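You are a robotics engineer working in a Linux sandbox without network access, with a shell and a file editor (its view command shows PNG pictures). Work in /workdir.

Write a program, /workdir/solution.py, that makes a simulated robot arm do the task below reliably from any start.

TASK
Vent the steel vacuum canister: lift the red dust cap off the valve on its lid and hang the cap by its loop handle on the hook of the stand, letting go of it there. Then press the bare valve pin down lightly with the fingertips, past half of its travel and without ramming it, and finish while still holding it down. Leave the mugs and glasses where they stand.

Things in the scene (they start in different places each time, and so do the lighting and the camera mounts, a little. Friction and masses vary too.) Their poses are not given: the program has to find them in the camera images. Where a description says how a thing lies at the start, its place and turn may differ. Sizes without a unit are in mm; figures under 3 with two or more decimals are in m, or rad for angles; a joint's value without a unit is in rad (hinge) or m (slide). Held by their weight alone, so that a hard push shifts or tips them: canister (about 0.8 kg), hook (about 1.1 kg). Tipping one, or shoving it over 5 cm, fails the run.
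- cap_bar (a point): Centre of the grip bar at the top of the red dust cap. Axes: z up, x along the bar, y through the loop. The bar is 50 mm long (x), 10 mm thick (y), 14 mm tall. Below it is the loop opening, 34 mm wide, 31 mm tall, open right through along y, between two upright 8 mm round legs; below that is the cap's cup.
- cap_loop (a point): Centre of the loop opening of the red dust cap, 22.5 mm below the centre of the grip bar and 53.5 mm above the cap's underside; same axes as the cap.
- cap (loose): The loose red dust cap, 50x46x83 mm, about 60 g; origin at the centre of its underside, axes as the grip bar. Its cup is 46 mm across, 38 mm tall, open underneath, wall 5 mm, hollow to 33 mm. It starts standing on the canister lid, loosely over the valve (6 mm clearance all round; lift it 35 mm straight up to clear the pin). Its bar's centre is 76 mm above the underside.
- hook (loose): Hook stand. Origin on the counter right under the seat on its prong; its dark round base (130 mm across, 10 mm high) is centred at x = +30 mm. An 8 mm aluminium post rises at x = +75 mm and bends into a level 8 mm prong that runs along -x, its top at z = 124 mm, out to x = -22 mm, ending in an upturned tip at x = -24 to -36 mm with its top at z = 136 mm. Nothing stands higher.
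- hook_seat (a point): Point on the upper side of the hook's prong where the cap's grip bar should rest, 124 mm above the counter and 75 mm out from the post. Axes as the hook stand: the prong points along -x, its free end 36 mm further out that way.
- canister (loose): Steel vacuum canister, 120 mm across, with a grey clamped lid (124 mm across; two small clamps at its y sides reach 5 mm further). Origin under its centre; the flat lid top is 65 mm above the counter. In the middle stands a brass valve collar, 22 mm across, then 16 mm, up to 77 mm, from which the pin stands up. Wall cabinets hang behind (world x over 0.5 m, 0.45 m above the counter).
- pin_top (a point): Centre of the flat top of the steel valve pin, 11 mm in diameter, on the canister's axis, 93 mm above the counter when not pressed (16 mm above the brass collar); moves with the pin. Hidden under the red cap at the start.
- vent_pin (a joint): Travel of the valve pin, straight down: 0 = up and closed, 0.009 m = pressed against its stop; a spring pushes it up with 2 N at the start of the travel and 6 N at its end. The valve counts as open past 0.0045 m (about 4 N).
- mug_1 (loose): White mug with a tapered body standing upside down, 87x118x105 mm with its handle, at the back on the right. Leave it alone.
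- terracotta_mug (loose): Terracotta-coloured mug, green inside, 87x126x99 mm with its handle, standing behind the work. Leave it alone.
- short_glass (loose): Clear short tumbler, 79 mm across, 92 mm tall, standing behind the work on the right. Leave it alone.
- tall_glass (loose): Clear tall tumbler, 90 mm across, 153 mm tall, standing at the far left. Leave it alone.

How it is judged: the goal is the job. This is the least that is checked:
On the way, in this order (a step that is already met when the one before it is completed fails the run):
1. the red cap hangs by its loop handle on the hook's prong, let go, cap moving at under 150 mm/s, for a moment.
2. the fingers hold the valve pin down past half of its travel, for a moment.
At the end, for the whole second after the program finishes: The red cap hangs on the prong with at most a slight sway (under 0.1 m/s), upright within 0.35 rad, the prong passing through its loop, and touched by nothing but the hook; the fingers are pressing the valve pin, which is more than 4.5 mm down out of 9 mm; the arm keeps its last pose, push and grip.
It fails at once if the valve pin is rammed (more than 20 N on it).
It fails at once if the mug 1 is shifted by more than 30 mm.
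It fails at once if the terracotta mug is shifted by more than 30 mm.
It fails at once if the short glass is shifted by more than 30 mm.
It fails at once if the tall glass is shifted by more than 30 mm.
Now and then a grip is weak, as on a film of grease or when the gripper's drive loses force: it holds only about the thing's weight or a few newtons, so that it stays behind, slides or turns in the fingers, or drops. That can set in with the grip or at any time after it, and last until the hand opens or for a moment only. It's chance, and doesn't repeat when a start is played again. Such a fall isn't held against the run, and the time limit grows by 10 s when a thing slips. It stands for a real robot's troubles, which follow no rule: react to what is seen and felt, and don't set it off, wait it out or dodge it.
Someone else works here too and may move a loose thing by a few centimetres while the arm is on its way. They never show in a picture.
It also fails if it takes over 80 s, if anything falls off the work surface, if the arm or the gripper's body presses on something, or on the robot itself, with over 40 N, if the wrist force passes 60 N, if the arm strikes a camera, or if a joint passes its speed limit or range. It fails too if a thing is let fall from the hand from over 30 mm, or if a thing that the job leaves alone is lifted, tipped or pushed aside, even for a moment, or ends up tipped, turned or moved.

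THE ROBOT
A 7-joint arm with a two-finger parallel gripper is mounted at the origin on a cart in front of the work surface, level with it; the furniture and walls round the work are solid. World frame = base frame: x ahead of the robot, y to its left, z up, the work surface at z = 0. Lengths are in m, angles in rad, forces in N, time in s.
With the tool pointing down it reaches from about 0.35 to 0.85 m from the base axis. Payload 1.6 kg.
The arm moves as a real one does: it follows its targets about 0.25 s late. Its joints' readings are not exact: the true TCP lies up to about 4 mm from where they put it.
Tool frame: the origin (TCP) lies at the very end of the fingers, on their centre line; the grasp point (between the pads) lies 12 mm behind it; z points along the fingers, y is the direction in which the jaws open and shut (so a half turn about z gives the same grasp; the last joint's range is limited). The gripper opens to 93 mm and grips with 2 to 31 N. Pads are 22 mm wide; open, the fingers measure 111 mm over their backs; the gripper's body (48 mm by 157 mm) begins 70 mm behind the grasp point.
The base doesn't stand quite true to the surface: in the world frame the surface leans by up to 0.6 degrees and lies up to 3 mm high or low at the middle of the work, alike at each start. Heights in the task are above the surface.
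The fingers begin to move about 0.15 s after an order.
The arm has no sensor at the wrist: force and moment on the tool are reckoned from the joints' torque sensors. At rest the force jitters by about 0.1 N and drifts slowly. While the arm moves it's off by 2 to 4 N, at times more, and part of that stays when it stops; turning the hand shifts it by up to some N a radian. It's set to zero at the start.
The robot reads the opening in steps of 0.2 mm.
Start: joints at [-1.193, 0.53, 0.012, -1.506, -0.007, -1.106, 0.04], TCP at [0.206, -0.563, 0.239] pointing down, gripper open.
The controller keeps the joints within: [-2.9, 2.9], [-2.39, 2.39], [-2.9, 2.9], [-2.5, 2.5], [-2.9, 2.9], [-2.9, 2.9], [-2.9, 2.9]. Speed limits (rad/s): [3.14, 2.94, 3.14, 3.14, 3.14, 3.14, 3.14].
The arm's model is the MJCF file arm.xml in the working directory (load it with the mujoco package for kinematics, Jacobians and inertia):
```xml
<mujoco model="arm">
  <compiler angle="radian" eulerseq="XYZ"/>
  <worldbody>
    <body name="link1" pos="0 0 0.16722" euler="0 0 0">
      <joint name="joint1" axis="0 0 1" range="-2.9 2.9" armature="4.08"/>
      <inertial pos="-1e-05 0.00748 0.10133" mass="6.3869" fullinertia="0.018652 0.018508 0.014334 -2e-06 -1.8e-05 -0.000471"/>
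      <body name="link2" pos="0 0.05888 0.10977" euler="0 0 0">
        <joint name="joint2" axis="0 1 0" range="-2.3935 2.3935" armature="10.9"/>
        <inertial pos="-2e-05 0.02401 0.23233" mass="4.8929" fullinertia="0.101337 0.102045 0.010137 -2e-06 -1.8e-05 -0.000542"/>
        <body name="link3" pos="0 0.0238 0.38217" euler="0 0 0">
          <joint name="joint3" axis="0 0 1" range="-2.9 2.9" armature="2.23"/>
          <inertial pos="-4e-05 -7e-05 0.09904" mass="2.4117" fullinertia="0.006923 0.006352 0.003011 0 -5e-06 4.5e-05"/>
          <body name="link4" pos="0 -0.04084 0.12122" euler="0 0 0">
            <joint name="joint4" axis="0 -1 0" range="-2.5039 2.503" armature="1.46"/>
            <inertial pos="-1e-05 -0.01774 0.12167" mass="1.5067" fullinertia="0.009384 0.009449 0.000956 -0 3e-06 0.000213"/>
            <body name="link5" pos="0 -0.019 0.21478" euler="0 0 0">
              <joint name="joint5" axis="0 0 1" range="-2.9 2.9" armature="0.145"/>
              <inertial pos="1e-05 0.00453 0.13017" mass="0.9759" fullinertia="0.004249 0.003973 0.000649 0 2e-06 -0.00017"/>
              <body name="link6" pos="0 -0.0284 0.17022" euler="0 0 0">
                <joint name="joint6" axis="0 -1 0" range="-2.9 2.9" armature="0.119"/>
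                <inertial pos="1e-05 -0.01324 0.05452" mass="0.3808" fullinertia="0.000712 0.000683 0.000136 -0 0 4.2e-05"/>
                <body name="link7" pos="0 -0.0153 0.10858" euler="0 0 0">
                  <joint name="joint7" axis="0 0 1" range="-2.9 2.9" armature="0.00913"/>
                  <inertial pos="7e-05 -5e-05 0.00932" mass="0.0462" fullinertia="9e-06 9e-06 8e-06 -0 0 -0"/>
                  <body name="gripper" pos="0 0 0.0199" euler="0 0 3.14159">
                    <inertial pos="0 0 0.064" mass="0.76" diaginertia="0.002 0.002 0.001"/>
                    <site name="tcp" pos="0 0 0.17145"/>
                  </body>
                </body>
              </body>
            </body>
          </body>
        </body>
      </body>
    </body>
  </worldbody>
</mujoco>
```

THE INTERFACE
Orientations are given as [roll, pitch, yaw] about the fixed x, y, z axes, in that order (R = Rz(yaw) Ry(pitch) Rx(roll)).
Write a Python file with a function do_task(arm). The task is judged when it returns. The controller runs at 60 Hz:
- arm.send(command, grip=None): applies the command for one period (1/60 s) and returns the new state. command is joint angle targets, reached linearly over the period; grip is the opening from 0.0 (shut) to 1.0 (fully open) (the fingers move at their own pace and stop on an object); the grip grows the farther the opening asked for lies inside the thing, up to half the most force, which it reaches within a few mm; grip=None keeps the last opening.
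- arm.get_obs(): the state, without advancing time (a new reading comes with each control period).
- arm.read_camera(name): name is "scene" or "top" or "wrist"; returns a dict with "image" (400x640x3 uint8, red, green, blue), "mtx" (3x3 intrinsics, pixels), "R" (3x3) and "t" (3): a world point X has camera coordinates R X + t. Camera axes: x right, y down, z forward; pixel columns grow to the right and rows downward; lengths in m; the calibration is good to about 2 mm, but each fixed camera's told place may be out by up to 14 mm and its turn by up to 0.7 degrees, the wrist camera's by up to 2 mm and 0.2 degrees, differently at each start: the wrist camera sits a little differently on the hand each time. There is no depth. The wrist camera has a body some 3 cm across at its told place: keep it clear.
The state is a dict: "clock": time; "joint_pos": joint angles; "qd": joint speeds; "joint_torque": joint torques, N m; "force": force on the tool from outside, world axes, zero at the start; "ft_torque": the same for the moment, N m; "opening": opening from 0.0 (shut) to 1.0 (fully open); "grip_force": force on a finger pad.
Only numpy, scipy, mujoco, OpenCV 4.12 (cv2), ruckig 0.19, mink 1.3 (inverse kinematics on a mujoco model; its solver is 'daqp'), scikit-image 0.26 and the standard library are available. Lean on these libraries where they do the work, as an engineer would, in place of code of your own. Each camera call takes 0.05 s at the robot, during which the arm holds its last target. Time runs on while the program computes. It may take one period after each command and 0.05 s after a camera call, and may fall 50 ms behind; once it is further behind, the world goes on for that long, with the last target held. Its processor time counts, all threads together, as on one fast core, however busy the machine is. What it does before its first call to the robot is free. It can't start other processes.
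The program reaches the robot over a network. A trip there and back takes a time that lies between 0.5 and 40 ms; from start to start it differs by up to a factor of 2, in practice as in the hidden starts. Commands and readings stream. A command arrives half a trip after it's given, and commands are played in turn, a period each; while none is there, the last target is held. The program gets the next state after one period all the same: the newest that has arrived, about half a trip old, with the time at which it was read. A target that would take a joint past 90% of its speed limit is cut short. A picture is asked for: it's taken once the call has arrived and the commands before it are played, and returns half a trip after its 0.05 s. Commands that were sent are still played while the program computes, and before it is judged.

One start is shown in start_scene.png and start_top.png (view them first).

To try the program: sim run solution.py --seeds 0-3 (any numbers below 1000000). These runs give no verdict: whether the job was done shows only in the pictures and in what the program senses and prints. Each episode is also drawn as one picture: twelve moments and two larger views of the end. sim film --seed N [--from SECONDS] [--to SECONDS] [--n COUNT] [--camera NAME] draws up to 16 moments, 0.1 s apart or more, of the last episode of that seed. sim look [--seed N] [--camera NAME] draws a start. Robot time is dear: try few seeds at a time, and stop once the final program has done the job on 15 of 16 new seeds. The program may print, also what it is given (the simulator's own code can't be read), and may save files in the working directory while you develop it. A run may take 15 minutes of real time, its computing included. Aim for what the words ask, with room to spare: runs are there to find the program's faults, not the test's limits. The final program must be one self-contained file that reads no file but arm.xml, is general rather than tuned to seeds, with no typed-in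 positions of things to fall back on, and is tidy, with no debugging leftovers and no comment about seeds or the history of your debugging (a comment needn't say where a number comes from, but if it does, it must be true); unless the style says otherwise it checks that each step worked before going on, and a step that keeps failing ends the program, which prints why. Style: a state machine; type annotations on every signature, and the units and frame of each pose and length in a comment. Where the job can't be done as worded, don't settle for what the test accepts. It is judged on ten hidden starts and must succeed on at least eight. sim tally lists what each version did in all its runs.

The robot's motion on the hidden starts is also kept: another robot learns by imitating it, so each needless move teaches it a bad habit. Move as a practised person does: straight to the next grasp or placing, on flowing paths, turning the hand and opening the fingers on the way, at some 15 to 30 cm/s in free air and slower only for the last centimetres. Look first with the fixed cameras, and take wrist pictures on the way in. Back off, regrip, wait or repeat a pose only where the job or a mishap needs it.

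```bash
cd /workdir; ls -la; cat arm.xml | head -5; sim --help; nproc
```

View /workdir/start_scene.png

View /workdir/start_top.png

```text
total 672
drwxr-xr-x  3 agent agent   4096 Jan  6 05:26 .
drwxr-xr-x 23 root  root    4096 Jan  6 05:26 ..
-rw-r--r--  1 agent agent   2404 Jan  1  1970 arm.xml
drwxr-xr-x  2 agent agent   4096 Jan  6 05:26 pics
-rw-r--r--  1 agent agent 405116 Jan  1  1970 start_scene.png
-rw-r--r--  1 agent agent 265412 Jan  1  1970 start_top.png
<mujoco model="arm">
  <compiler angle="radian" eulerseq="XYZ"/>
  <worldbody>
    <body name="link1" pos="0 0 0.16722" euler="0 0 0">
      <joint name="joint1" axis="0 0 1" range="-2.9 2.9" armature="4.08"/>
usage: sim [-h] {run,look,film,tally} ...

positional arguments:
  {run,look,film,tally}

options:
  -h, --help            show this help message and exit
4
```

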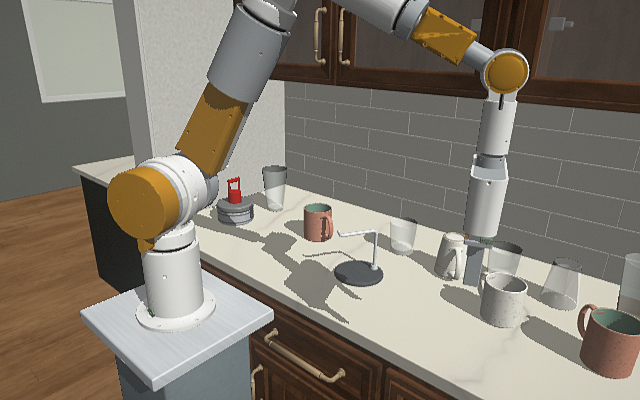

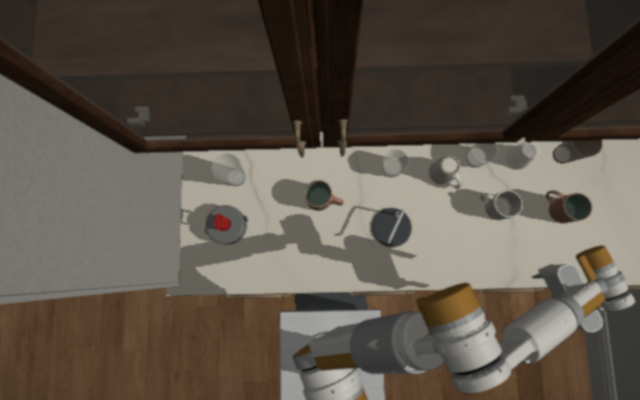

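```bash
cd /workdir; for c in run look film tally; do sim $c -h; done; ls pics; cat > probe.py <<'E'
import numpy as np, pickle, time
def do_task(arm):
    o=arm.get_obs(); print(o)
    d={}
    for n in ("scene","top","wrist"):
        c=arm.read_camera(n); d[n]=c
        print(n,c['mtx'],c['R'],c['t'],-c['R'].T@c['t'])
    d['obs']=o
    pickle.dump(d,open('/workdir/dat/p_%d.pkl'%int(time.time()*1000),'wb'))
E
mkdir -p dat; sim run probe.py --seeds 0-1; ls dat pics
```

```text
usage: sim run [-h] [--seeds SEEDS] [--film] program

positional arguments:
  program

options:
  -h, --help     show this help message and exit
  --seeds SEEDS
  --film
usage: sim look [-h] [--seed SEED] [--camera CAMERA]

options:
  -h, --help       show this help message and exit
  --seed SEED
  --camera CAMERA
usage: sim film [-h] [--seed SEED] [--from START] [--to STOP] [--n N]
                [--camera CAMERA]

options:
  -h, --help       show this help message and exit
  --seed SEED
  --from START
  --to STOP
  --n N
  --camera CAMERA
usage: sim tally [-h] [program]

positional arguments:
  program

options:
  -h, --help  show this help message and exit
seed 0: ran (1.5 s)
  peaks (forces smoothed over 0.04 s; joint_speed as a share of its limit): {'wrist_N': 0.01, 'joint_speed': 0.0}
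  printed:
    {'clock': 0.0, 'joint_pos': array([-1.19281601,  0.52991365,  0.01187686, -1.50616547, -0.00658774,
           -1.1061366 ,  0.04041167]), 'qd': array([-8.30700951e-04, -3.67033936e-04, -5.76255343e-04,  3.70327737e-04,
            2.98216825e-04,  6.59777826e-04, -2.39269535e-06]), 'joint_torque': array([ 2.93537856e-01, -3.15251213e+01, -1.18681519e+00,  8.57959654e+00,
           -4.07228837e-01,  2.48346220e-03,  1.39208874e-02]), 'force': array([0., 0., 0.]), 'ft_torque': array([-0.00399036, -0.00258111, -0.00600214]), 'grip_force': 0.0, 'opening': 0.9996352714009868}
    scene [[427.04840969   0.         316.5267584 ]
     [  0.         427.04840969 205.78312856]
     [  0.           0.           1.        ]] [[ 0.64116116 -0.76654831 -0.03627745]
     [-0.30968899 -0.21520059 -0.92616491]
     [ 0.70214322  0.6050557  -0.37536983]] [-0.3262543   0.24858972  0.97282141] [-0.39689287 -0.78520417  0.58356721]
    top [[438.84942151   0.         321.99957033]
     [  0.         438.84942151 195.37900732]
     [  0.           0.           1.        ]] [[-0.00303889 -0.99996029  0.00837809]
     [-0.98786329  0.00170082 -0.15531653]
     [ 0.15529611 -0.0087484  -0.98782923]] [0.01170466 0.52391349 1.34360979] [0.3089331  0.02256754 1.40853138]
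    wrist [[299.77611355   0.         317.40012284]
     [  0.         299.77611355 193.99456491]
     [  0.           0.           1.        ]] [[-9.39200004e-01 -3.43369992e-01 -6.32849497e-04]
     [-3.27520701e-01  8.95291822e-01  3.01964805e-01]
     [-1.03119068e-01  2.83812618e-01 -9.53318864e-01]] [0.01769613 0.53247219 0.57738736] [ 0.25055551 -0.63451149  0.3896576 ]
seed 1: ran (1.48 s)
  peaks (forces smoothed over 0.04 s; joint_speed as a share of its limit): {'wrist_N': 0.01, 'joint_speed': 0.0}
  printed:
    {'clock': 0.0, 'joint_pos': array([-1.19280867,  0.52992038,  0.01186662, -1.50617278, -0.00658567,
           -1.10611718,  0.04039716]), 'qd': array([-0.00074053, -0.00013802,  0.00060026,  0.0009038 ,  0.00037562,
            0.00019169,  0.00017428]), 'joint_torque': array([ 2.95570226e-01, -3.15099985e+01, -1.17954513e+00,  8.59759849e+00,
           -3.93757675e-01,  8.29166118e-03,  1.36841056e-02]), 'force': array([0., 0., 0.]), 'ft_torque': array([ 0.00592297, -0.01355148,  0.00400934]), 'grip_force': 0.0, 'opening': 0.9996352714009868}
    scene [[427.04840969   0.         316.5267584 ]
     [  0.         427.04840969 205.78312856]
     [  0.           0.           1.        ]] [[ 0.64986788 -0.76002841 -0.00534466]
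     [-0.28660576 -0.23853936 -0.92787721]
     [ 0.70393812  0.6045294  -0.37284758]] [-0.33276832  0.24606876  0.94338032] [-0.37730121 -0.76451744  0.57828013]
    top [[438.84942151   0.         321.99957033]
     [  0.         438.84942151 195.37900732]
     [  0.           0.           1.        ]] [[-0.01882785 -0.99980672  0.00566021]
     [-0.99111107  0.0179178  -0.13182487]
     [ 0.13169797 -0.00809187 -0.99125686]] [0.01253331 0.48007801 1.34638411] [0.29873056 0.01482372 1.39782777]
    wrist [[299.77611355   0.         317.40012284]
     [  0.         299.77611355 193.99456491]
     [  0.           0.           1.        ]] [[-9.39200139e-01 -3.43369622e-01 -6.32947316e-04]
     [-3.27520368e-01  8.95291916e-01  3.01964889e-01]
     [-1.03118897e-01  2.83812769e-01 -9.53318837e-01]] [0.01769638 0.53247259 0.57738595] [ 0.25055546 -0.63451151  0.38965607]
2 run
dat:
p_1799213294920.pkl
p_1799213294995.pkl

pics:
```

```bash
cd /workdir; rm dat/*; sed -i '/print/d' probe.py; sed -i 's/o=arm.get_obs().*/X/' probe.py; cat > probe.py <<'E'
import numpy as np, pickle, time, glob
def do_task(arm):
    d={'obs':arm.get_obs()}
    for n in ("scene","top","wrist"):
        d[n]=arm.read_camera(n)
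    import hashlib
    h=hashlib.md5(d['top']['t'].tobytes()).hexdigest()[:6]
    print(h)
    pickle.dump(d,open('/workdir/dat/p_%s.pkl'%h,'wb'))
E
sim run probe.py --seeds 0-11 > log0; grep -A3 seed log0 | grep -v -e peaks -e printed | paste - - ; ls pics; sim look --seed 0 --camera wrist; ls . pics
```

```text
seed 0: ran (1.5 s)	    f227d5
seed 1: ran (1.48 s)	    3036b0
seed 2: ran (1.48 s)	    ad7596
seed 3: ran (1.5 s)	    26ecbc
seed 4: ran (1.51 s)	    64647e
seed 5: ran (1.5 s)	    fe0314
seed 6: ran (1.48 s)	    290ad6
seed 7: ran (1.5 s)	    0be12c
seed 8: ran (1.49 s)	    06cf68
seed 9: ran (1.5 s)	    c23ce7
seed 10: ran (1.48 s)	    012fce
seed 11: ran (1.48 s)	    e70557
picture: /workdir/pics/look_1.png
.:
arm.xml
dat
log0
pics
probe.py
start_scene.png
start_top.png

pics:
look_1.png
```

```bash
cd /workdir; cat > m.py <<'E'
import pickle,glob,cv2,numpy as np,re
hs=re.findall(r'^    ([0-9a-f]{6})$',open('log0').read(),re.M)
D=[pickle.load(open(f'dat/p_{h}.pkl','rb')) for h in hs]
for i,d in enumerate(D): pickle.dump(d,open(f'dat/s{i}.pkl','wb'))
def grid(ims,n): return np.vstack([np.hstack(ims[i:i+n]) for i in range(0,len(ims),n)])
cv2.imwrite('a.png',grid([cv2.resize(d['top']['image'][120:320,140:500,::-1],None,fx=1.6,fy=1.6,interpolation=cv2.INTER_CUBIC) for d in D],3))
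cv2.imwrite('b.png',grid([cv2.resize(d['scene']['image'][130:330,140:500,::-1],None,fx=1.6,fy=1.6,interpolation=cv2.INTER_CUBIC) for d in D],3))
E
python m.py; rm dat/p_*
```

View /workdir/a.png

View /workdir/b.png

View /workdir/pics/look_1.png

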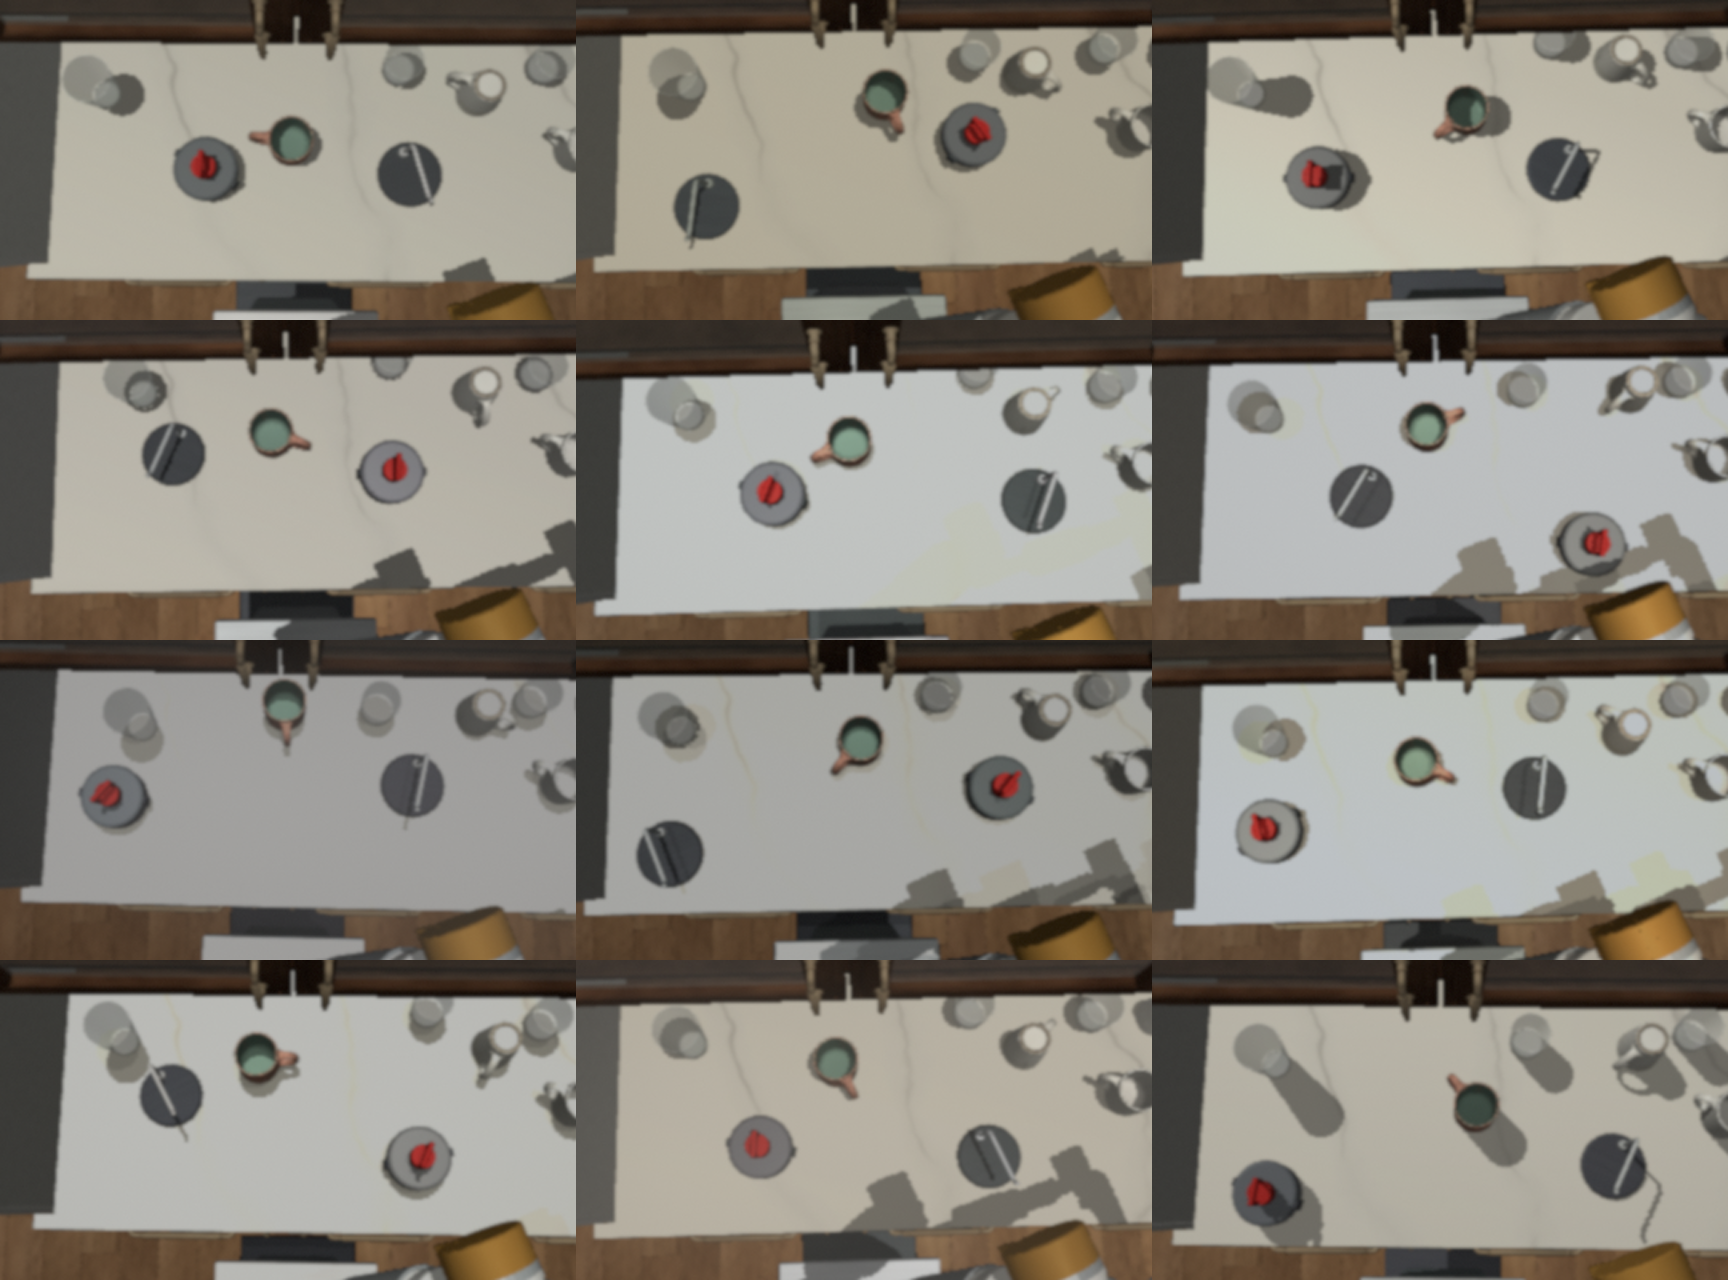

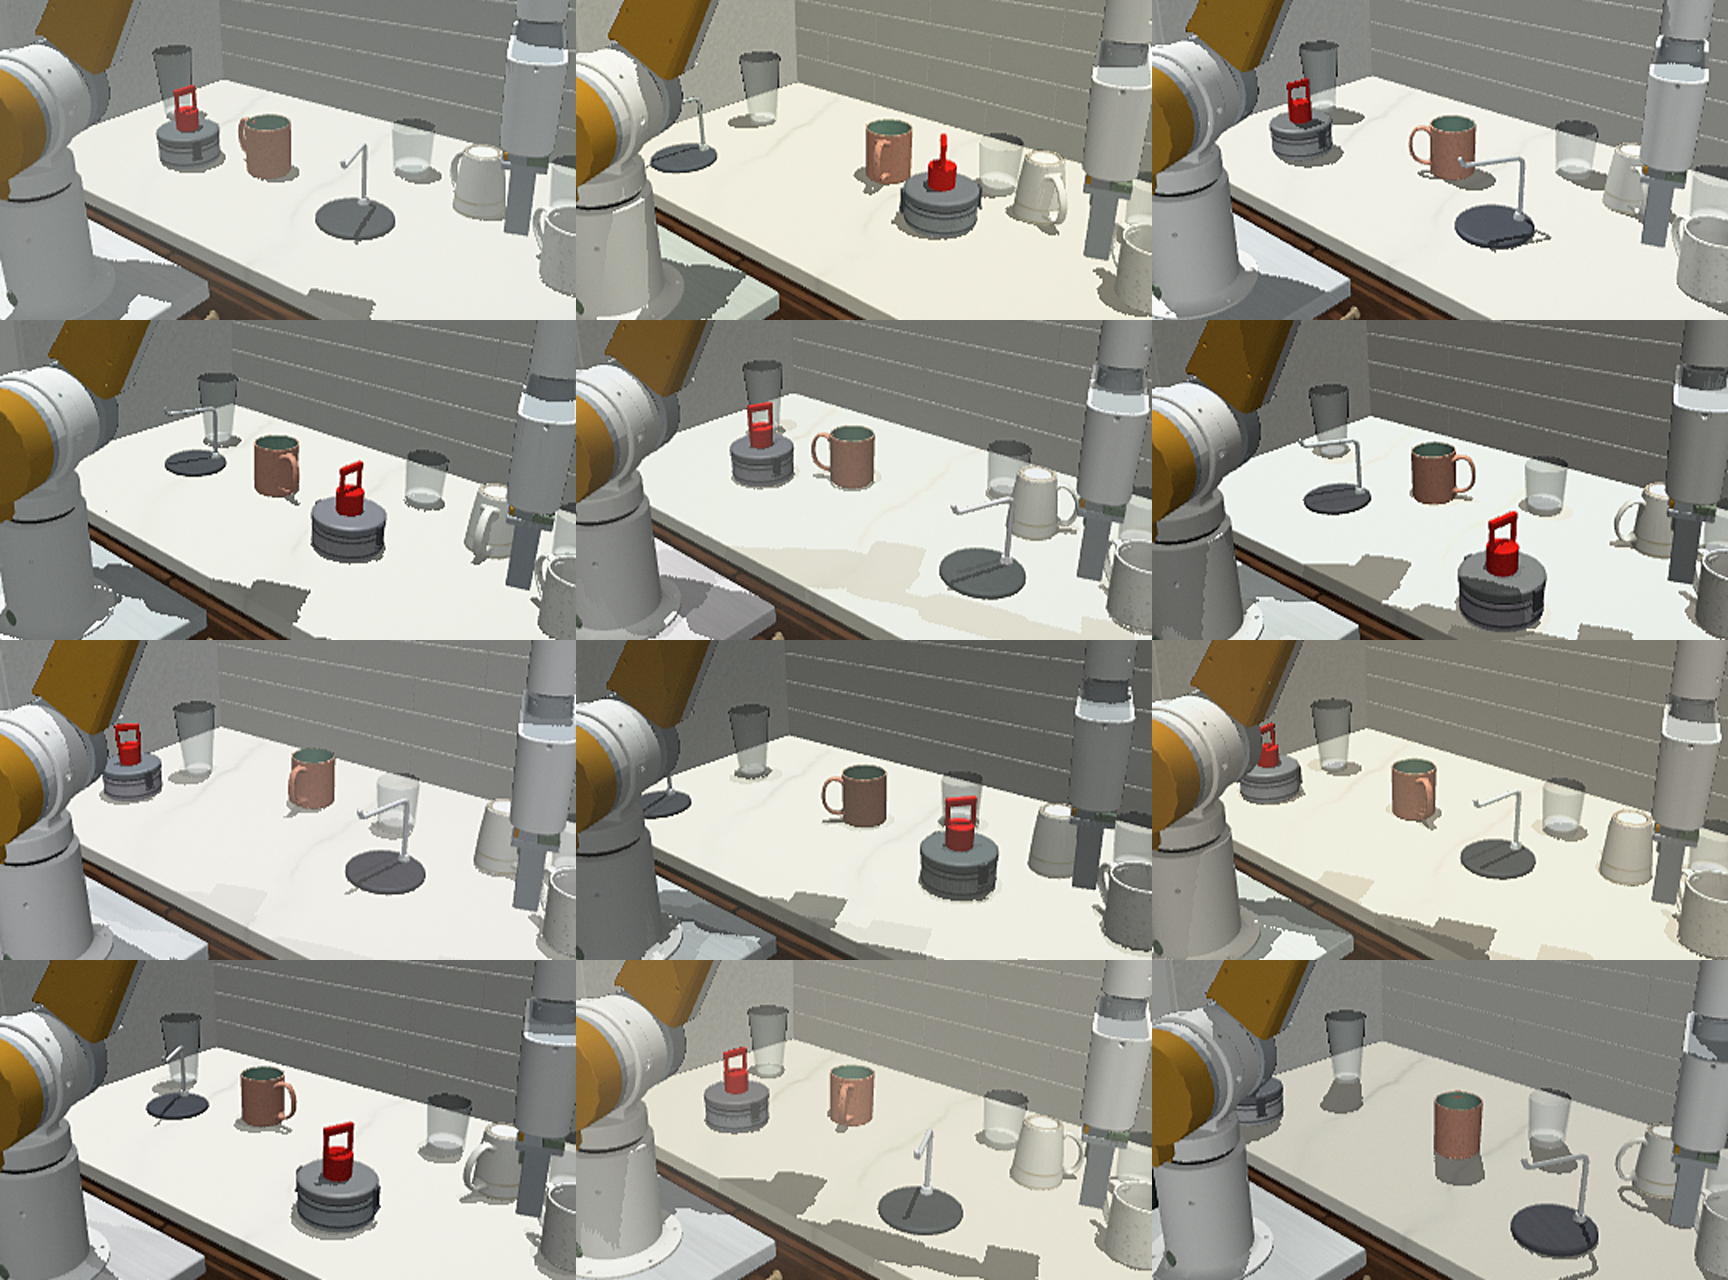

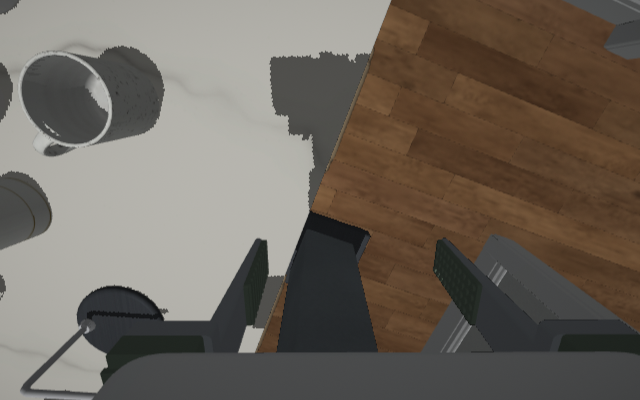

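```bash
cd /workdir; cat > g.py <<'E'
import pickle,cv2,numpy as np,mujoco
np.set_printoptions(precision=4,suppress=True)
m=mujoco.MjModel.from_xml_path('arm.xml');da=mujoco.MjData(m)
d=pickle.load(open('dat/s0.pkl','rb'))
da.qpos[:]=d['obs']['joint_pos'];mujoco.mj_forward(m,da)
p=da.site_xpos[0];R=da.site_xmat[0].reshape(3,3);print(p,R)
c=d['wrist'];C=-c['R'].T@c['t'];print(R.T@(C-p),c['R']@R)
for y in(-.0465,0,.0465):
  u=c['mtx']@(c['R']@(p+R@[0.011,y,0])+c['t']);print(u/u[2])
def bp(c,uv,z):
    C=-c['R'].T@c['t'];r=c['R'].T@np.linalg.solve(c['mtx'],[*uv,1]);return C+r*(z-C[2])/r[2]
for i in range(12):
    d=pickle.load(open(f'dat/s{i}.pkl','rb'));c=d['top'];im=c['image'].astype(float)
    r=(im[...,0]-im[...,1:].max(2))/(im[...,0]+10)
    v,u=np.nonzero(r>.55);print(i,len(u),bp(c,(np.median(u),np.median(v)),.115),r.max(), im[int(np.median(v)),int(np.median(u))])
c=d['top']
ims=[]
for i in range(6):
    d=pickle.load(open(f'dat/s{i}.pkl','rb'));ims.append(d['wrist']['image'][...,::-1])
cv2.imwrite('a.png',np.vstack([np.hstack(ims[:3]),np.hstack(ims[3:])]))
cv2.imwrite('b.png',cv2.resize(ims[0][200:400,120:580],None,fx=3,fy=3,interpolation=cv2.INTER_NEAREST))
E
python g.py; python -c "
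import mink,ruckig,inspect;print(inspect.signature(mink.solve_ik));print(dir(ruckig.Trajectory))"
```

View /workdir/a.png

```text
[ 0.2061 -0.5632  0.2383] [[ 0.3436 -0.9391 -0.0001]
 [-0.9391 -0.3436  0.0006]
 [-0.0006 -0.0001 -1.    ]]
[ 0.0822 -0.0172 -0.1514] [[-0.0003  1.      0.0005]
 [-0.9535 -0.0001 -0.3014]
 [-0.3014 -0.0006  0.9535]]
[264.6472 234.1694   1.    ]
[348.7229 234.168    1.    ]
[432.8267 234.1667   1.    ]
0 172 [0.4286 0.1737 0.115 ] 0.7058823529411765 [109.  28.  26.]
1 174 [ 0.4459 -0.1956  0.115 ] 0.7212121212121212 [128.  32.  28.]
2 152 [0.4046 0.2479 0.115 ] 0.6794871794871795 [156.  49.  45.]
3 151 [ 0.4348 -0.2024  0.115 ] 0.7074829931972789 [112.  26.  24.]
4 161 [0.419  0.1726 0.115 ] 0.696 [124.  33.  29.]
5 165 [ 0.3004 -0.2839  0.115 ] 0.6891891891891891 [143.  44.  40.]
6 104 [0.4106 0.3332 0.115 ] 0.6025641025641025 [117.  47.  45.]
7 176 [ 0.4418 -0.2777  0.115 ] 0.7142857142857143 [106.  25.  22.]
8 169 [0.3838 0.322  0.115 ] 0.7175572519083969 [137.  38.  34.]
9 164 [ 0.3683 -0.2274  0.115 ] 0.6903225806451613 [131.  36.  33.]
10 82 [0.3774 0.1879 0.115 ] 0.5730994152046783 [156.  62.  58.]
11 192 [0.2908 0.3309 0.115 ] 0.7217391304347827 [140.  34.  32.]
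(configuration: mink.configuration.Configuration, tasks: Sequence[mink.tasks.task.BaseTask], dt: float, solver: str, damping: float = 1e-12, safety_break: bool = False, limits: Optional[Sequence[mink.limits.limit.Limit]] = None, constraints: Optional[Sequence[mink.tasks.task.Task]] = None, **kwargs) -> numpy.ndarray
['__class__', '__delattr__', '__dir__', '__doc__', '__eq__', '__format__', '__ge__', '__getattribute__', '__getstate__', '__gt__', '__hash__', '__init__', '__init_subclass__', '__le__', '__lt__', '__module__', '__ne__', '__new__', '__reduce__', '__reduce_ex__', '__repr__', '__setattr__', '__sizeof__', '__str__', '__subclasshook__', 'at_time', 'degrees_of_freedom', 'duration', 'get_first_time_at_position', 'independent_min_durations', 'intermediate_durations', 'position_extrema', 'profiles']
```

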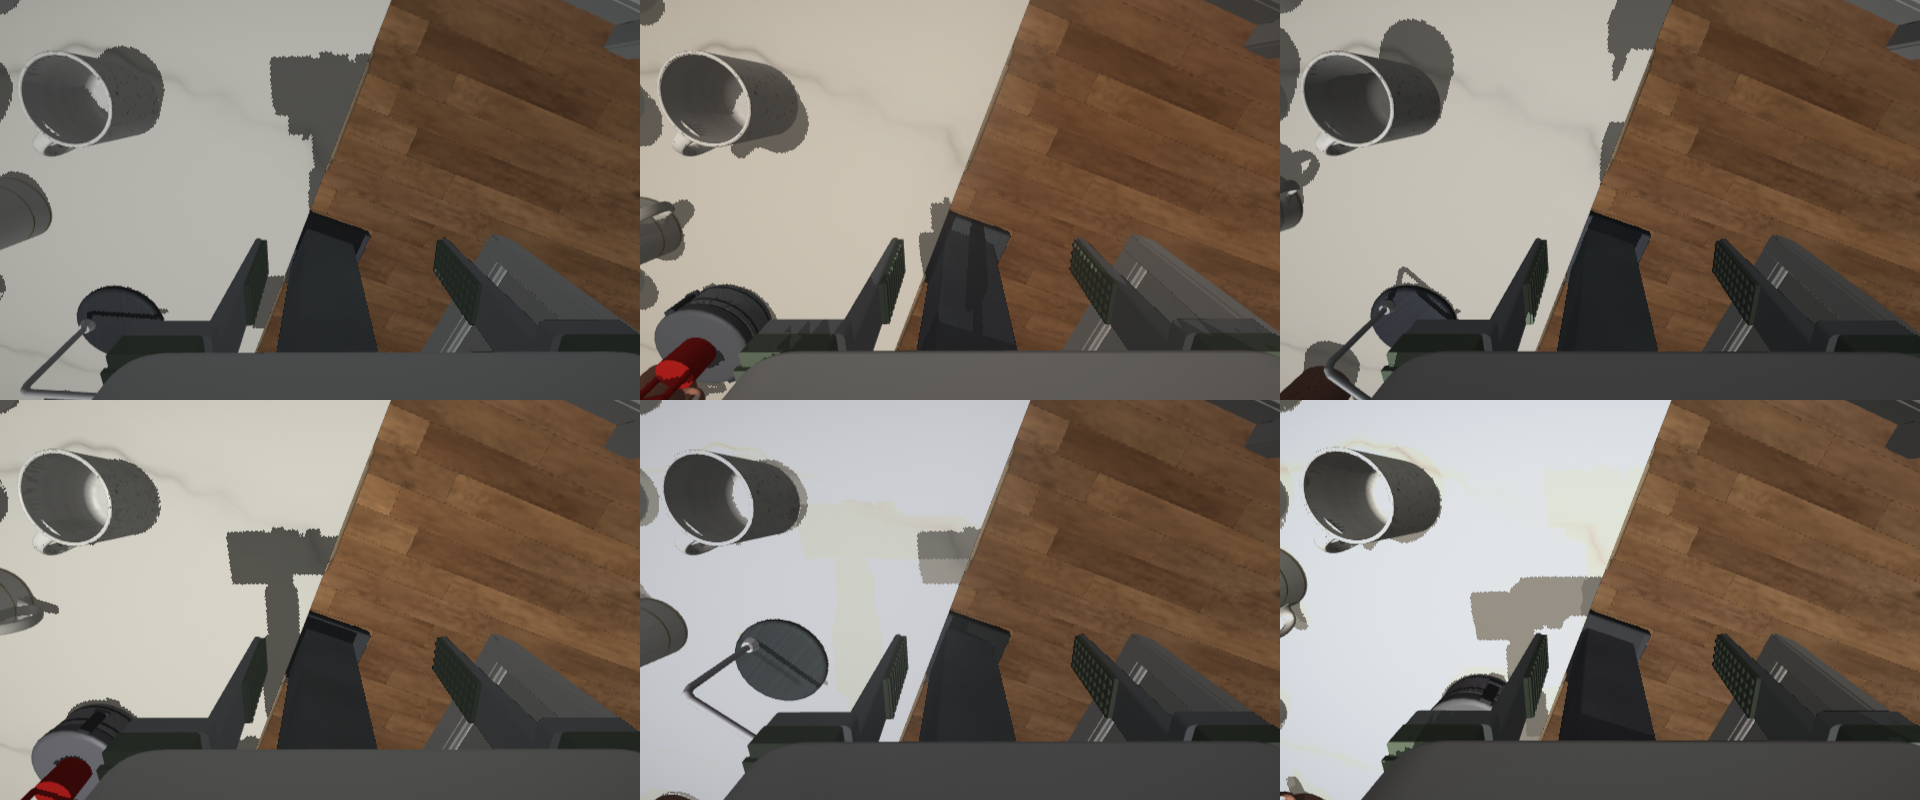

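```bash
cd /workdir; cat > base.py <<'E'
from __future__ import annotations
from dataclasses import dataclass
from typing import Any, Callable
import cv2, mink, mujoco, numpy as np, ruckig
from scipy.optimize import least_squares
from scipy.spatial.transform import Rotation
from skimage.measure import find_contours
Array=np.ndarray
cv2.setNumThreads(1)
DT=1/60
def rot(rpy): return Rotation.from_euler("xyz",rpy).as_matrix()
def wrap(a): return (a+np.pi)%(2*np.pi)-np.pi
class View:
    def __init__(s,shot):
        s.image=shot['image'];s.K=np.array(shot['mtx']);s.R=np.array(shot['R']);s.t=np.array(shot['t']);s.eye=-s.R.T@s.t
    def project(s,p):
        h=(p@s.R.T+s.t)@s.K.T
        return h[...,:2]/np.maximum(h[...,2:],1e-3)
    def on_plane(s,uv,z):
        r=s.R.T@np.linalg.solve(s.K,[*uv,1.]);return s.eye+r*(z-s.eye[2])/r[2]
def ring(r,z,n,x=0.):
    a=np.linspace(0,2*np.pi,n,endpoint=False);return np.c_[x+r*np.cos(a),r*np.sin(a),np.full(n,z)]
CAP_PARTS=[np.vstack([ring(.023,z,28) for z in(0,.038)]),np.array([[x,y,z] for x in(-.025,.025) for y in(-.005,.005) for z in(.069,.083)])]+[np.vstack([ring(.004,z,10,x) for z in(.038,.069)]) for x in(-.021,.021)]
def cap_outline(v):
    im=v.image.astype(np.float32);ex=im[...,0]-np.maximum(im[...,1],im[...,2])
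    m=((ex>.52*(im[...,0]+6))&(np.abs(im[...,1]-im[...,2])<.12*ex+3)).astype(np.uint8)
    n,lab,st,_=cv2.connectedComponentsWithStats(cv2.dilate(m,np.ones((5,5),np.uint8)))
    if n<2: return None
    k=1+np.argmax(st[1:,4]);x,y,w,h,_=st[k]
    e=ex[y:y+h,x:x+w];lv=e/np.maximum(cv2.dilate(e,np.ones((5,5),np.uint8)),12)*(lab[y:y+h,x:x+w]==k)
    lv=np.maximum(lv,cv2.erode(m,np.ones((3,3),np.uint8))[y:y+h,x:x+w])
    c=find_contours(lv,.5)
    if not c: return None
    p=np.vstack(c)[:,::-1]+[x,y]
    return p[::max(1,len(p)//150)]
def gap(v,pts,pose):
    R=rot(pose[3:]);g=np.full(len(pts),1e9)
    for part in CAP_PARTS:
        uv=v.project(part@R.T+pose[:3]);h=uv[cv2.convexHull(uv.astype(np.float32),returnPoints=False)[:,0]]
        e=np.roll(h,-1,0)-h;n=e[:,::-1]*[1,-1]/(np.hypot(*e.T)[:,None]+1e-12)
        g=np.minimum(g,(pts@n.T-(n*h).sum(1)).max(1))
    return g
def fit_cap(v,pts,yaws,z=.065,zs=.004):
    c=v.on_plane(pts.mean(0),z+.042);best=[]
    for yw in yaws:
        f=lambda p:np.r_[gap(v,pts,np.r_[p[:3],0,0,p[3]]),(p[2]-z)/zs]
        r=least_squares(f,[c[0],c[1],z,yw],loss='soft_l1',f_scale=.5,x_scale=[.001,.001,.003,.05],max_nfev=12)
        best.append((r.cost/len(pts),r.x))
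    return min(best,key=lambda b:b[0])
def find_disc(v,cap):
    g=cv2.cvtColor(v.image,cv2.COLOR_RGB2GRAY).astype(np.float32)
    X,Y=np.meshgrid(np.arange(.2,.6,.005),np.arange(-.5,.5,.005));P=np.c_[X.ravel(),Y.ravel(),np.full(X.size,.01)]
    def s(r):
        uv=v.project(P[:,None]+ring(r,0,24)).astype(np.float32);return np.log(cv2.remap(g,uv[...,0],uv[...,1],1)+10)
    sc=np.clip(s(.075)-s(.056),0,.5).mean(1);sc[np.hypot(*(P[:,:2]-cap[:2]).T)<.1]=0
    return P[sc.argmax()],sc.max()
class Hand:
    def __init__(s,arm):
        s.arm=arm;s.model=mujoco.MjModel.from_xml_path('arm.xml');s.cfg=mink.Configuration(s.model);s.fk=mink.Configuration(s.model)
        s.task=mink.FrameTask('tcp','site',1.,.5);s.post=mink.PostureTask(s.model,[0,0,.003,0,0,0,0]);s.post.set_target(np.zeros(7))
        s.lim=[mink.ConfigurationLimit(s.model,min_distance_from_limits=.03)]
        s.obs=arm.get_obs();s.cfg.update(s.obs['joint_pos']);s.goal=s.pose();s.goal[3]%=2*np.pi;s.strokes=[];s.t=0;s.grip=1.
    def pose(s):
        s.fk.update(s.obs['joint_pos']);T=s.fk.get_transform_frame_to_world('tcp','site')
        return np.r_[T.translation(),Rotation.from_matrix(T.rotation().as_matrix()).as_euler('xyz')]
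    def go(s,goal,speed=.28,acc=.8):
        d=np.array(goal,float)-s.goal;L=max(np.linalg.norm(d[:3]),np.abs(d[3:]).max()*.2)
        if L<1e-5: return
        i=ruckig.InputParameter(1);i.current_position=[0];i.target_position=[L];i.max_velocity=[speed];i.max_acceleration=[acc];i.max_jerk=[5.]
        tr=ruckig.Trajectory(1);ruckig.Ruckig(1).calculate(i,tr);s.strokes.append((s.t,tr,d,L));s.goal=np.array(goal,float)
    def left(s):
        return sum((d*(1-tr.at_time(s.t-t0)[0][0]/L) for t0,tr,d,L in s.strokes),np.zeros(6))
    def step(s):
        s.t+=DT;s.strokes=[k for k in s.strokes if s.t-k[0]<k[1].duration]
        p=s.goal-s.left()
        s.task.set_target(mink.SE3.from_rotation_and_translation(mink.SO3.from_matrix(rot(p[3:])),p[:3]))
        for _ in range(2): s.cfg.integrate_inplace(mink.solve_ik(s.cfg,[s.task,s.post],DT,'daqp',1e-6,limits=s.lim),DT)
        s.obs=s.arm.send(s.cfg.q.copy(),s.grip)
    def run(s,left=0.):
        while s.strokes and np.linalg.norm(s.left()[:3])>=left: s.step()
    def wait(s,t):
        for _ in range(int(t*60)): s.step()
E
cat > rec.py <<'E'
import pickle,time,hashlib,numpy as np
class Rec:
    def __init__(s,arm): s.a=arm;s.log=[];s.pics=[];s.tag='';s.name=None
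    def get_obs(s): return s.a.get_obs()
    def send(s,q,grip=None):
        o=s.a.send(q,grip);s.log.append((np.array(q),grip,o,s.tag));return o
    def read_camera(s,n):
        c=s.a.read_camera(n);s.pics.append((n,c,s.a.get_obs(),s.tag,len(s.log)))
        if s.name is None: s.name=hashlib.md5(np.array(c['t']).tobytes()).hexdigest()[:6];print('id',s.name)
        return c
    def save(s): pickle.dump((s.log,s.pics),open(f'/workdir/dat/r_{s.name}.pkl','wb'))
E
cat > t1.py <<'E'
from base import *
import pickle,time
np.set_printoptions(precision=4,suppress=True)
for i in range(12):
    d=pickle.load(open(f'dat/s{i}.pkl','rb'));out=[]
    for n in('top','scene'):
        v=View(d[n]);t=time.time();p=cap_outline(v)
        if p is None: continue
        r=fit_cap(v,p,[-1,0,1],zs=.001);print(i,n,len(p),r,round(time.time()-t,3))
        if n=='top':print('    hook',find_disc(v,r[1]))
E
python t1.py
```

```text
0 top 69 (np.float64(0.150763305042779), array([0.4317, 0.1783, 0.0649, 0.0192])) 0.134
    hook (array([ 0.425, -0.225,  0.01 ]), np.float32(0.49837017))
0 scene 252 (np.float64(0.6423858093277532), array([ 0.4683,  0.2219,  0.0485, -1.287 ])) 0.087
1 top 67 (np.float64(0.21575117089985799), array([ 0.451 , -0.2031,  0.0649, -0.9871])) 0.091
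    hook (array([0.315, 0.325, 0.01 ]), np.float32(0.4999504))
1 scene 116 (np.float64(0.20994018385016228), array([ 0.4697, -0.2146,  0.064 ,  0.1737])) 0.078
2 top 66 (np.float64(0.23721749926869012), array([ 0.4078,  0.2564,  0.0649, -1.8793])) 0.078
    hook (array([ 0.405, -0.23 ,  0.01 ]), np.float32(0.5))
2 scene 138 (np.float64(0.11921602684011642), array([ 0.3952,  0.2673,  0.0642, -0.0739])) 0.071
3 top 65 (np.float64(0.21175029845891252), array([ 0.4384, -0.2051,  0.0649,  0.089 ])) 0.079
    hook (array([0.48 , 0.235, 0.01 ]), np.float32(0.49835703))
3 scene 172 (np.float64(0.22517736612224432), array([ 0.4496, -0.173 ,  0.0536, -0.0592])) 0.079
4 top 69 (np.float64(0.1793173079365001), array([0.4238, 0.1784, 0.0649, 0.5197])) 0.081
    hook (array([ 0.395, -0.33 ,  0.01 ]), np.float32(0.49696264))
4 scene 204 (np.float64(0.5263501436014812), array([ 0.4314,  0.1917,  0.0588, -0.3873])) 0.073
5 top 65 (np.float64(0.26747334055521477), array([ 0.3016, -0.2932,  0.0649,  1.156 ])) 0.068
    hook (array([0.41, 0.16, 0.01]), np.float32(0.5))
5 scene 186 (np.float64(0.22914637019872827), array([ 0.3318, -0.2697,  0.0476, -0.1946])) 0.078
6 top 71 (np.float64(0.30929624557745233), array([0.4168, 0.343 , 0.0649, 0.3678])) 0.081
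    hook (array([ 0.455, -0.265,  0.01 ]), np.float32(0.49295804))
6 scene 134 (np.float64(0.07384179372104134), array([ 0.4325,  0.3754,  0.0649, -0.6052])) 0.081
7 top 70 (np.float64(0.23091390438899126), array([ 0.4453, -0.2865,  0.0649, -0.7036])) 0.076
    hook (array([0.325, 0.36 , 0.01 ]), np.float32(0.4987383))
7 scene 273 (np.float64(0.7715996235712012), array([ 0.4938, -0.2468,  0.0289, -0.7277])) 0.125
8 top 71 (np.float64(0.27064383125500513), array([ 0.389 ,  0.3312,  0.0649, -1.1908])) 0.073
    hook (array([ 0.46 , -0.205,  0.01 ]), np.float32(0.49871126))
8 scene 121 (np.float64(0.36518173159303347), array([0.3929, 0.3231, 0.0644, 1.2144])) 0.071
9 top 65 (np.float64(0.2044502032375752), array([ 0.3702, -0.2344,  0.0649, -0.7644])) 0.082
    hook (array([0.49 , 0.265, 0.01 ]), np.float32(0.4909309))
9 scene 181 (np.float64(0.13667791282832636), array([ 0.3715, -0.2142,  0.0618, -0.442 ])) 0.095
10 top 61 (np.float64(0.13318071609236273), array([0.3788, 0.197 , 0.0649, 1.1615])) 0.086
    hook (array([ 0.35 , -0.255,  0.01 ]), np.float32(0.48610568))
10 scene 171 (np.float64(0.20610904381542444), array([ 0.4075,  0.2216,  0.0648, -0.117 ])) 0.08
11 top 70 (np.float64(0.26486455708149664), array([ 0.2915,  0.3411,  0.0649, -0.898 ])) 0.071
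    hook (array([ 0.355, -0.335,  0.01 ]), np.float32(0.4948314))
11 scene 229 (np.float64(2.060977872487916), array([ 0.0304, -0.144 ,  0.0683, -0.4511])) 0.107
```

```bash
cd /workdir; cat > c1.py <<'E'
import sys;sys.path.insert(0,'/workdir')
from base import *
from rec import Rec
def do_task(arm):
    arm=Rec(arm)
    try: body(arm)
    finally: arm.save()
def body(arm):
    np.set_printoptions(precision=4,suppress=True)
    h=Hand(arm);v=View(arm.read_camera('top'));arm.read_camera('scene')
    cap=fit_cap(v,cap_outline(v),[0],zs=.001)[1];cap[3]=0;hk=find_disc(v,cap)[0]
    sg=np.sign(cap[1])
    def P(x,y,z,f): return np.array([x,y,z,np.pi,0,f])
    def look(yaws):
        v=View(arm.read_camera('wrist'));p=cap_outline(v)
        if p is None: return None
        c,x=fit_cap(v,p,yaws);x[3]=wrap(2*x[3])/2;print(h.obs['clock'],h.pose(),c,x);return x
    arm.tag='cap'
    h.go(P(*cap[:2],.22,sg*np.pi/2));h.run(.15);look([-.6,0,.6]);h.run(.06);look([-.6,0,.6]);h.run();cap=look([-.6,0,.6])
    h.go(P(*cap[:2],.17,sg*np.pi/2+cap[3]));h.run();look([cap[3]]);h.wait(.5);cap=look([cap[3]])
    h.go(P(*cap[:2],cap[2]+.055,sg*np.pi/2+cap[3]),.1);h.run();h.wait(.5);look([cap[3]])
    arm.tag='grip';h.grip=.35;h.wait(1.2);look([cap[3]]);print(h.obs['opening'],h.obs['grip_force'])
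    arm.tag='lift';g=h.goal.copy();g[2]+=.075;h.go(g,.15);h.run(.02)
    arm.tag='hook';h.go(P(hk[0]-.1,hk[1],.2,0))
    for l in(.15,.06,0): h.run(l);arm.read_camera('wrist')
    h.go(P(hk[0]-.105,hk[1],.13,0));h.run();h.wait(.4);arm.read_camera('wrist')
    arm.tag='put';h.go(P(.33,np.sign(hk[1])*.03,.13,0));h.run();h.go(P(.33,np.sign(hk[1])*.03,.057,0),.1);h.run();h.wait(.4);h.grip=.8;h.wait(.6)
    g=h.goal.copy();g[2]=.16;h.go(g);h.run();h.grip=0
    arm.tag='can';h.go(P(*cap[:2],.16,np.arctan2(cap[1],cap[0])))
    for l in(.1,.03,0): h.run(l);arm.read_camera('wrist')
    g=h.goal.copy();g[2]=cap[2]+.028+.015;h.go(g,.1);h.run();arm.read_camera('wrist');h.wait(.6);arm.read_camera('wrist')
    arm.tag='press';f0=h.obs['force'][2];g[2]-=.035;h.go(g,.008)
    while h.strokes:
        h.step()
        if h.obs['force'][2]-f0>8: break
    h.goal=h.goal-h.left();h.goal[2]=h.pose()[2]+.001;h.strokes=[];h.wait(1);arm.read_camera('wrist')
E
sim run c1.py --seeds 0-1 --film; ls pics dat
```

```text
seed 0: ran (23.58 s, 0.23 s of it while the program computed)
  peaks (forces smoothed over 0.04 s; joint_speed as a share of its limit): {'wrist_N': 17.32, 'joint_speed': 0.24}
  printed:
    id f227d5
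    2.7167 [ 0.3684 -0.0305  0.2257  3.141  -0.0005  0.7878] 0.30712127642272463 [ 0.4088  0.1389  0.0226 -0.9672]
    3.1 [ 0.3947  0.0572  0.2237  3.1407 -0.0008  1.1195] 0.13948289819787002 [ 0.4226  0.1794  0.0568 -0.071 ]
    3.7 [ 0.427   0.1624  0.2207  3.1411 -0.0004  1.5122] 0.18126534346887047 [ 0.4219  0.1749  0.0531 -0.0545]
    4.5333 [ 0.4239  0.1753  0.1818 -3.1391  0.0013  1.5304] 0.18296692122777913 [ 0.4221  0.1745  0.055  -0.0609]
    5.1 [ 0.4221  0.1749  0.1704  3.141  -0.0004  1.5164] 0.1942135801443662 [ 0.4223  0.1746  0.0558 -0.0605]
    6.55 [ 0.4225  0.1748  0.1114  3.1406 -0.0005  1.5104] 0.2784051884437529 [ 0.4228  0.1751  0.0602 -0.0669]
    7.8167 [ 0.4223  0.1746  0.1108  3.1413 -0.0001  1.5101] 0.2635109217451154 [ 0.4241  0.1748  0.0597 -0.0692]
    0.5302724737180863 15.484582220669836
seed 1: ran (23.82 s, 0.3 s of it while the program computed)
  peaks (forces smoothed over 0.04 s; joint_speed as a share of its limit): {'wrist_N': 15.24, 'joint_speed': 0.34}
  printed:
    id 3036b0
    1.5 [ 0.3306 -0.3821  0.2298 -3.1411 -0.0002 -1.3957] 0.3015972318660959 [ 0.4832 -0.1727  0.0099 -0.0339]
    1.925 [ 0.382  -0.3053  0.2256 -3.141   0.0001 -1.4727] 1.1917633178300882 [ 0.466  -0.2038  0.0512  0.6272]
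    2.5333 [ 0.4427 -0.2133  0.2209  3.1416  0.0006 -1.5565] 0.2668124255974779 [ 0.462  -0.2101  0.0545  0.5837]
    3.5917 [ 0.4613 -0.2089  0.1764  3.1415  0.0003 -1.0669] 0.17047802774518764 [ 0.4582 -0.2118  0.0575  0.5944]
    4.1583 [ 0.4621 -0.2101  0.1703 -3.1412 -0.0005 -0.9877] 0.18273476094319827 [ 0.4579 -0.2119  0.0578  0.5946]
    5.5917 [ 0.4581 -0.212   0.1134 -3.1411 -0.0008 -0.9761] 0.28026303767764654 [ 0.4584 -0.2127  0.0619  0.5922]
    6.8583 [ 0.4579 -0.2119  0.1128 -3.1416 -0.0001 -0.9761] 0.21986929433306776 [ 0.4584 -0.2127  0.0619  0.5928]
    0.5302724737180863 15.49223743379116
seed 0 drawn, picture: /workdir/pics/film_16_0.png
seed 1 drawn, picture: /workdir/pics/film_16_1.png
2 run
dat:
r_3036b0.pkl
r_f227d5.pkl
s0.pkl
s1.pkl
s10.pkl
s11.pkl
s2.pkl
s3.pkl
s4.pkl
s5.pkl
s6.pkl
s7.pkl
s8.pkl
s9.pkl

pics:
film_16_0.png
film_16_1.png
look_1.png
```

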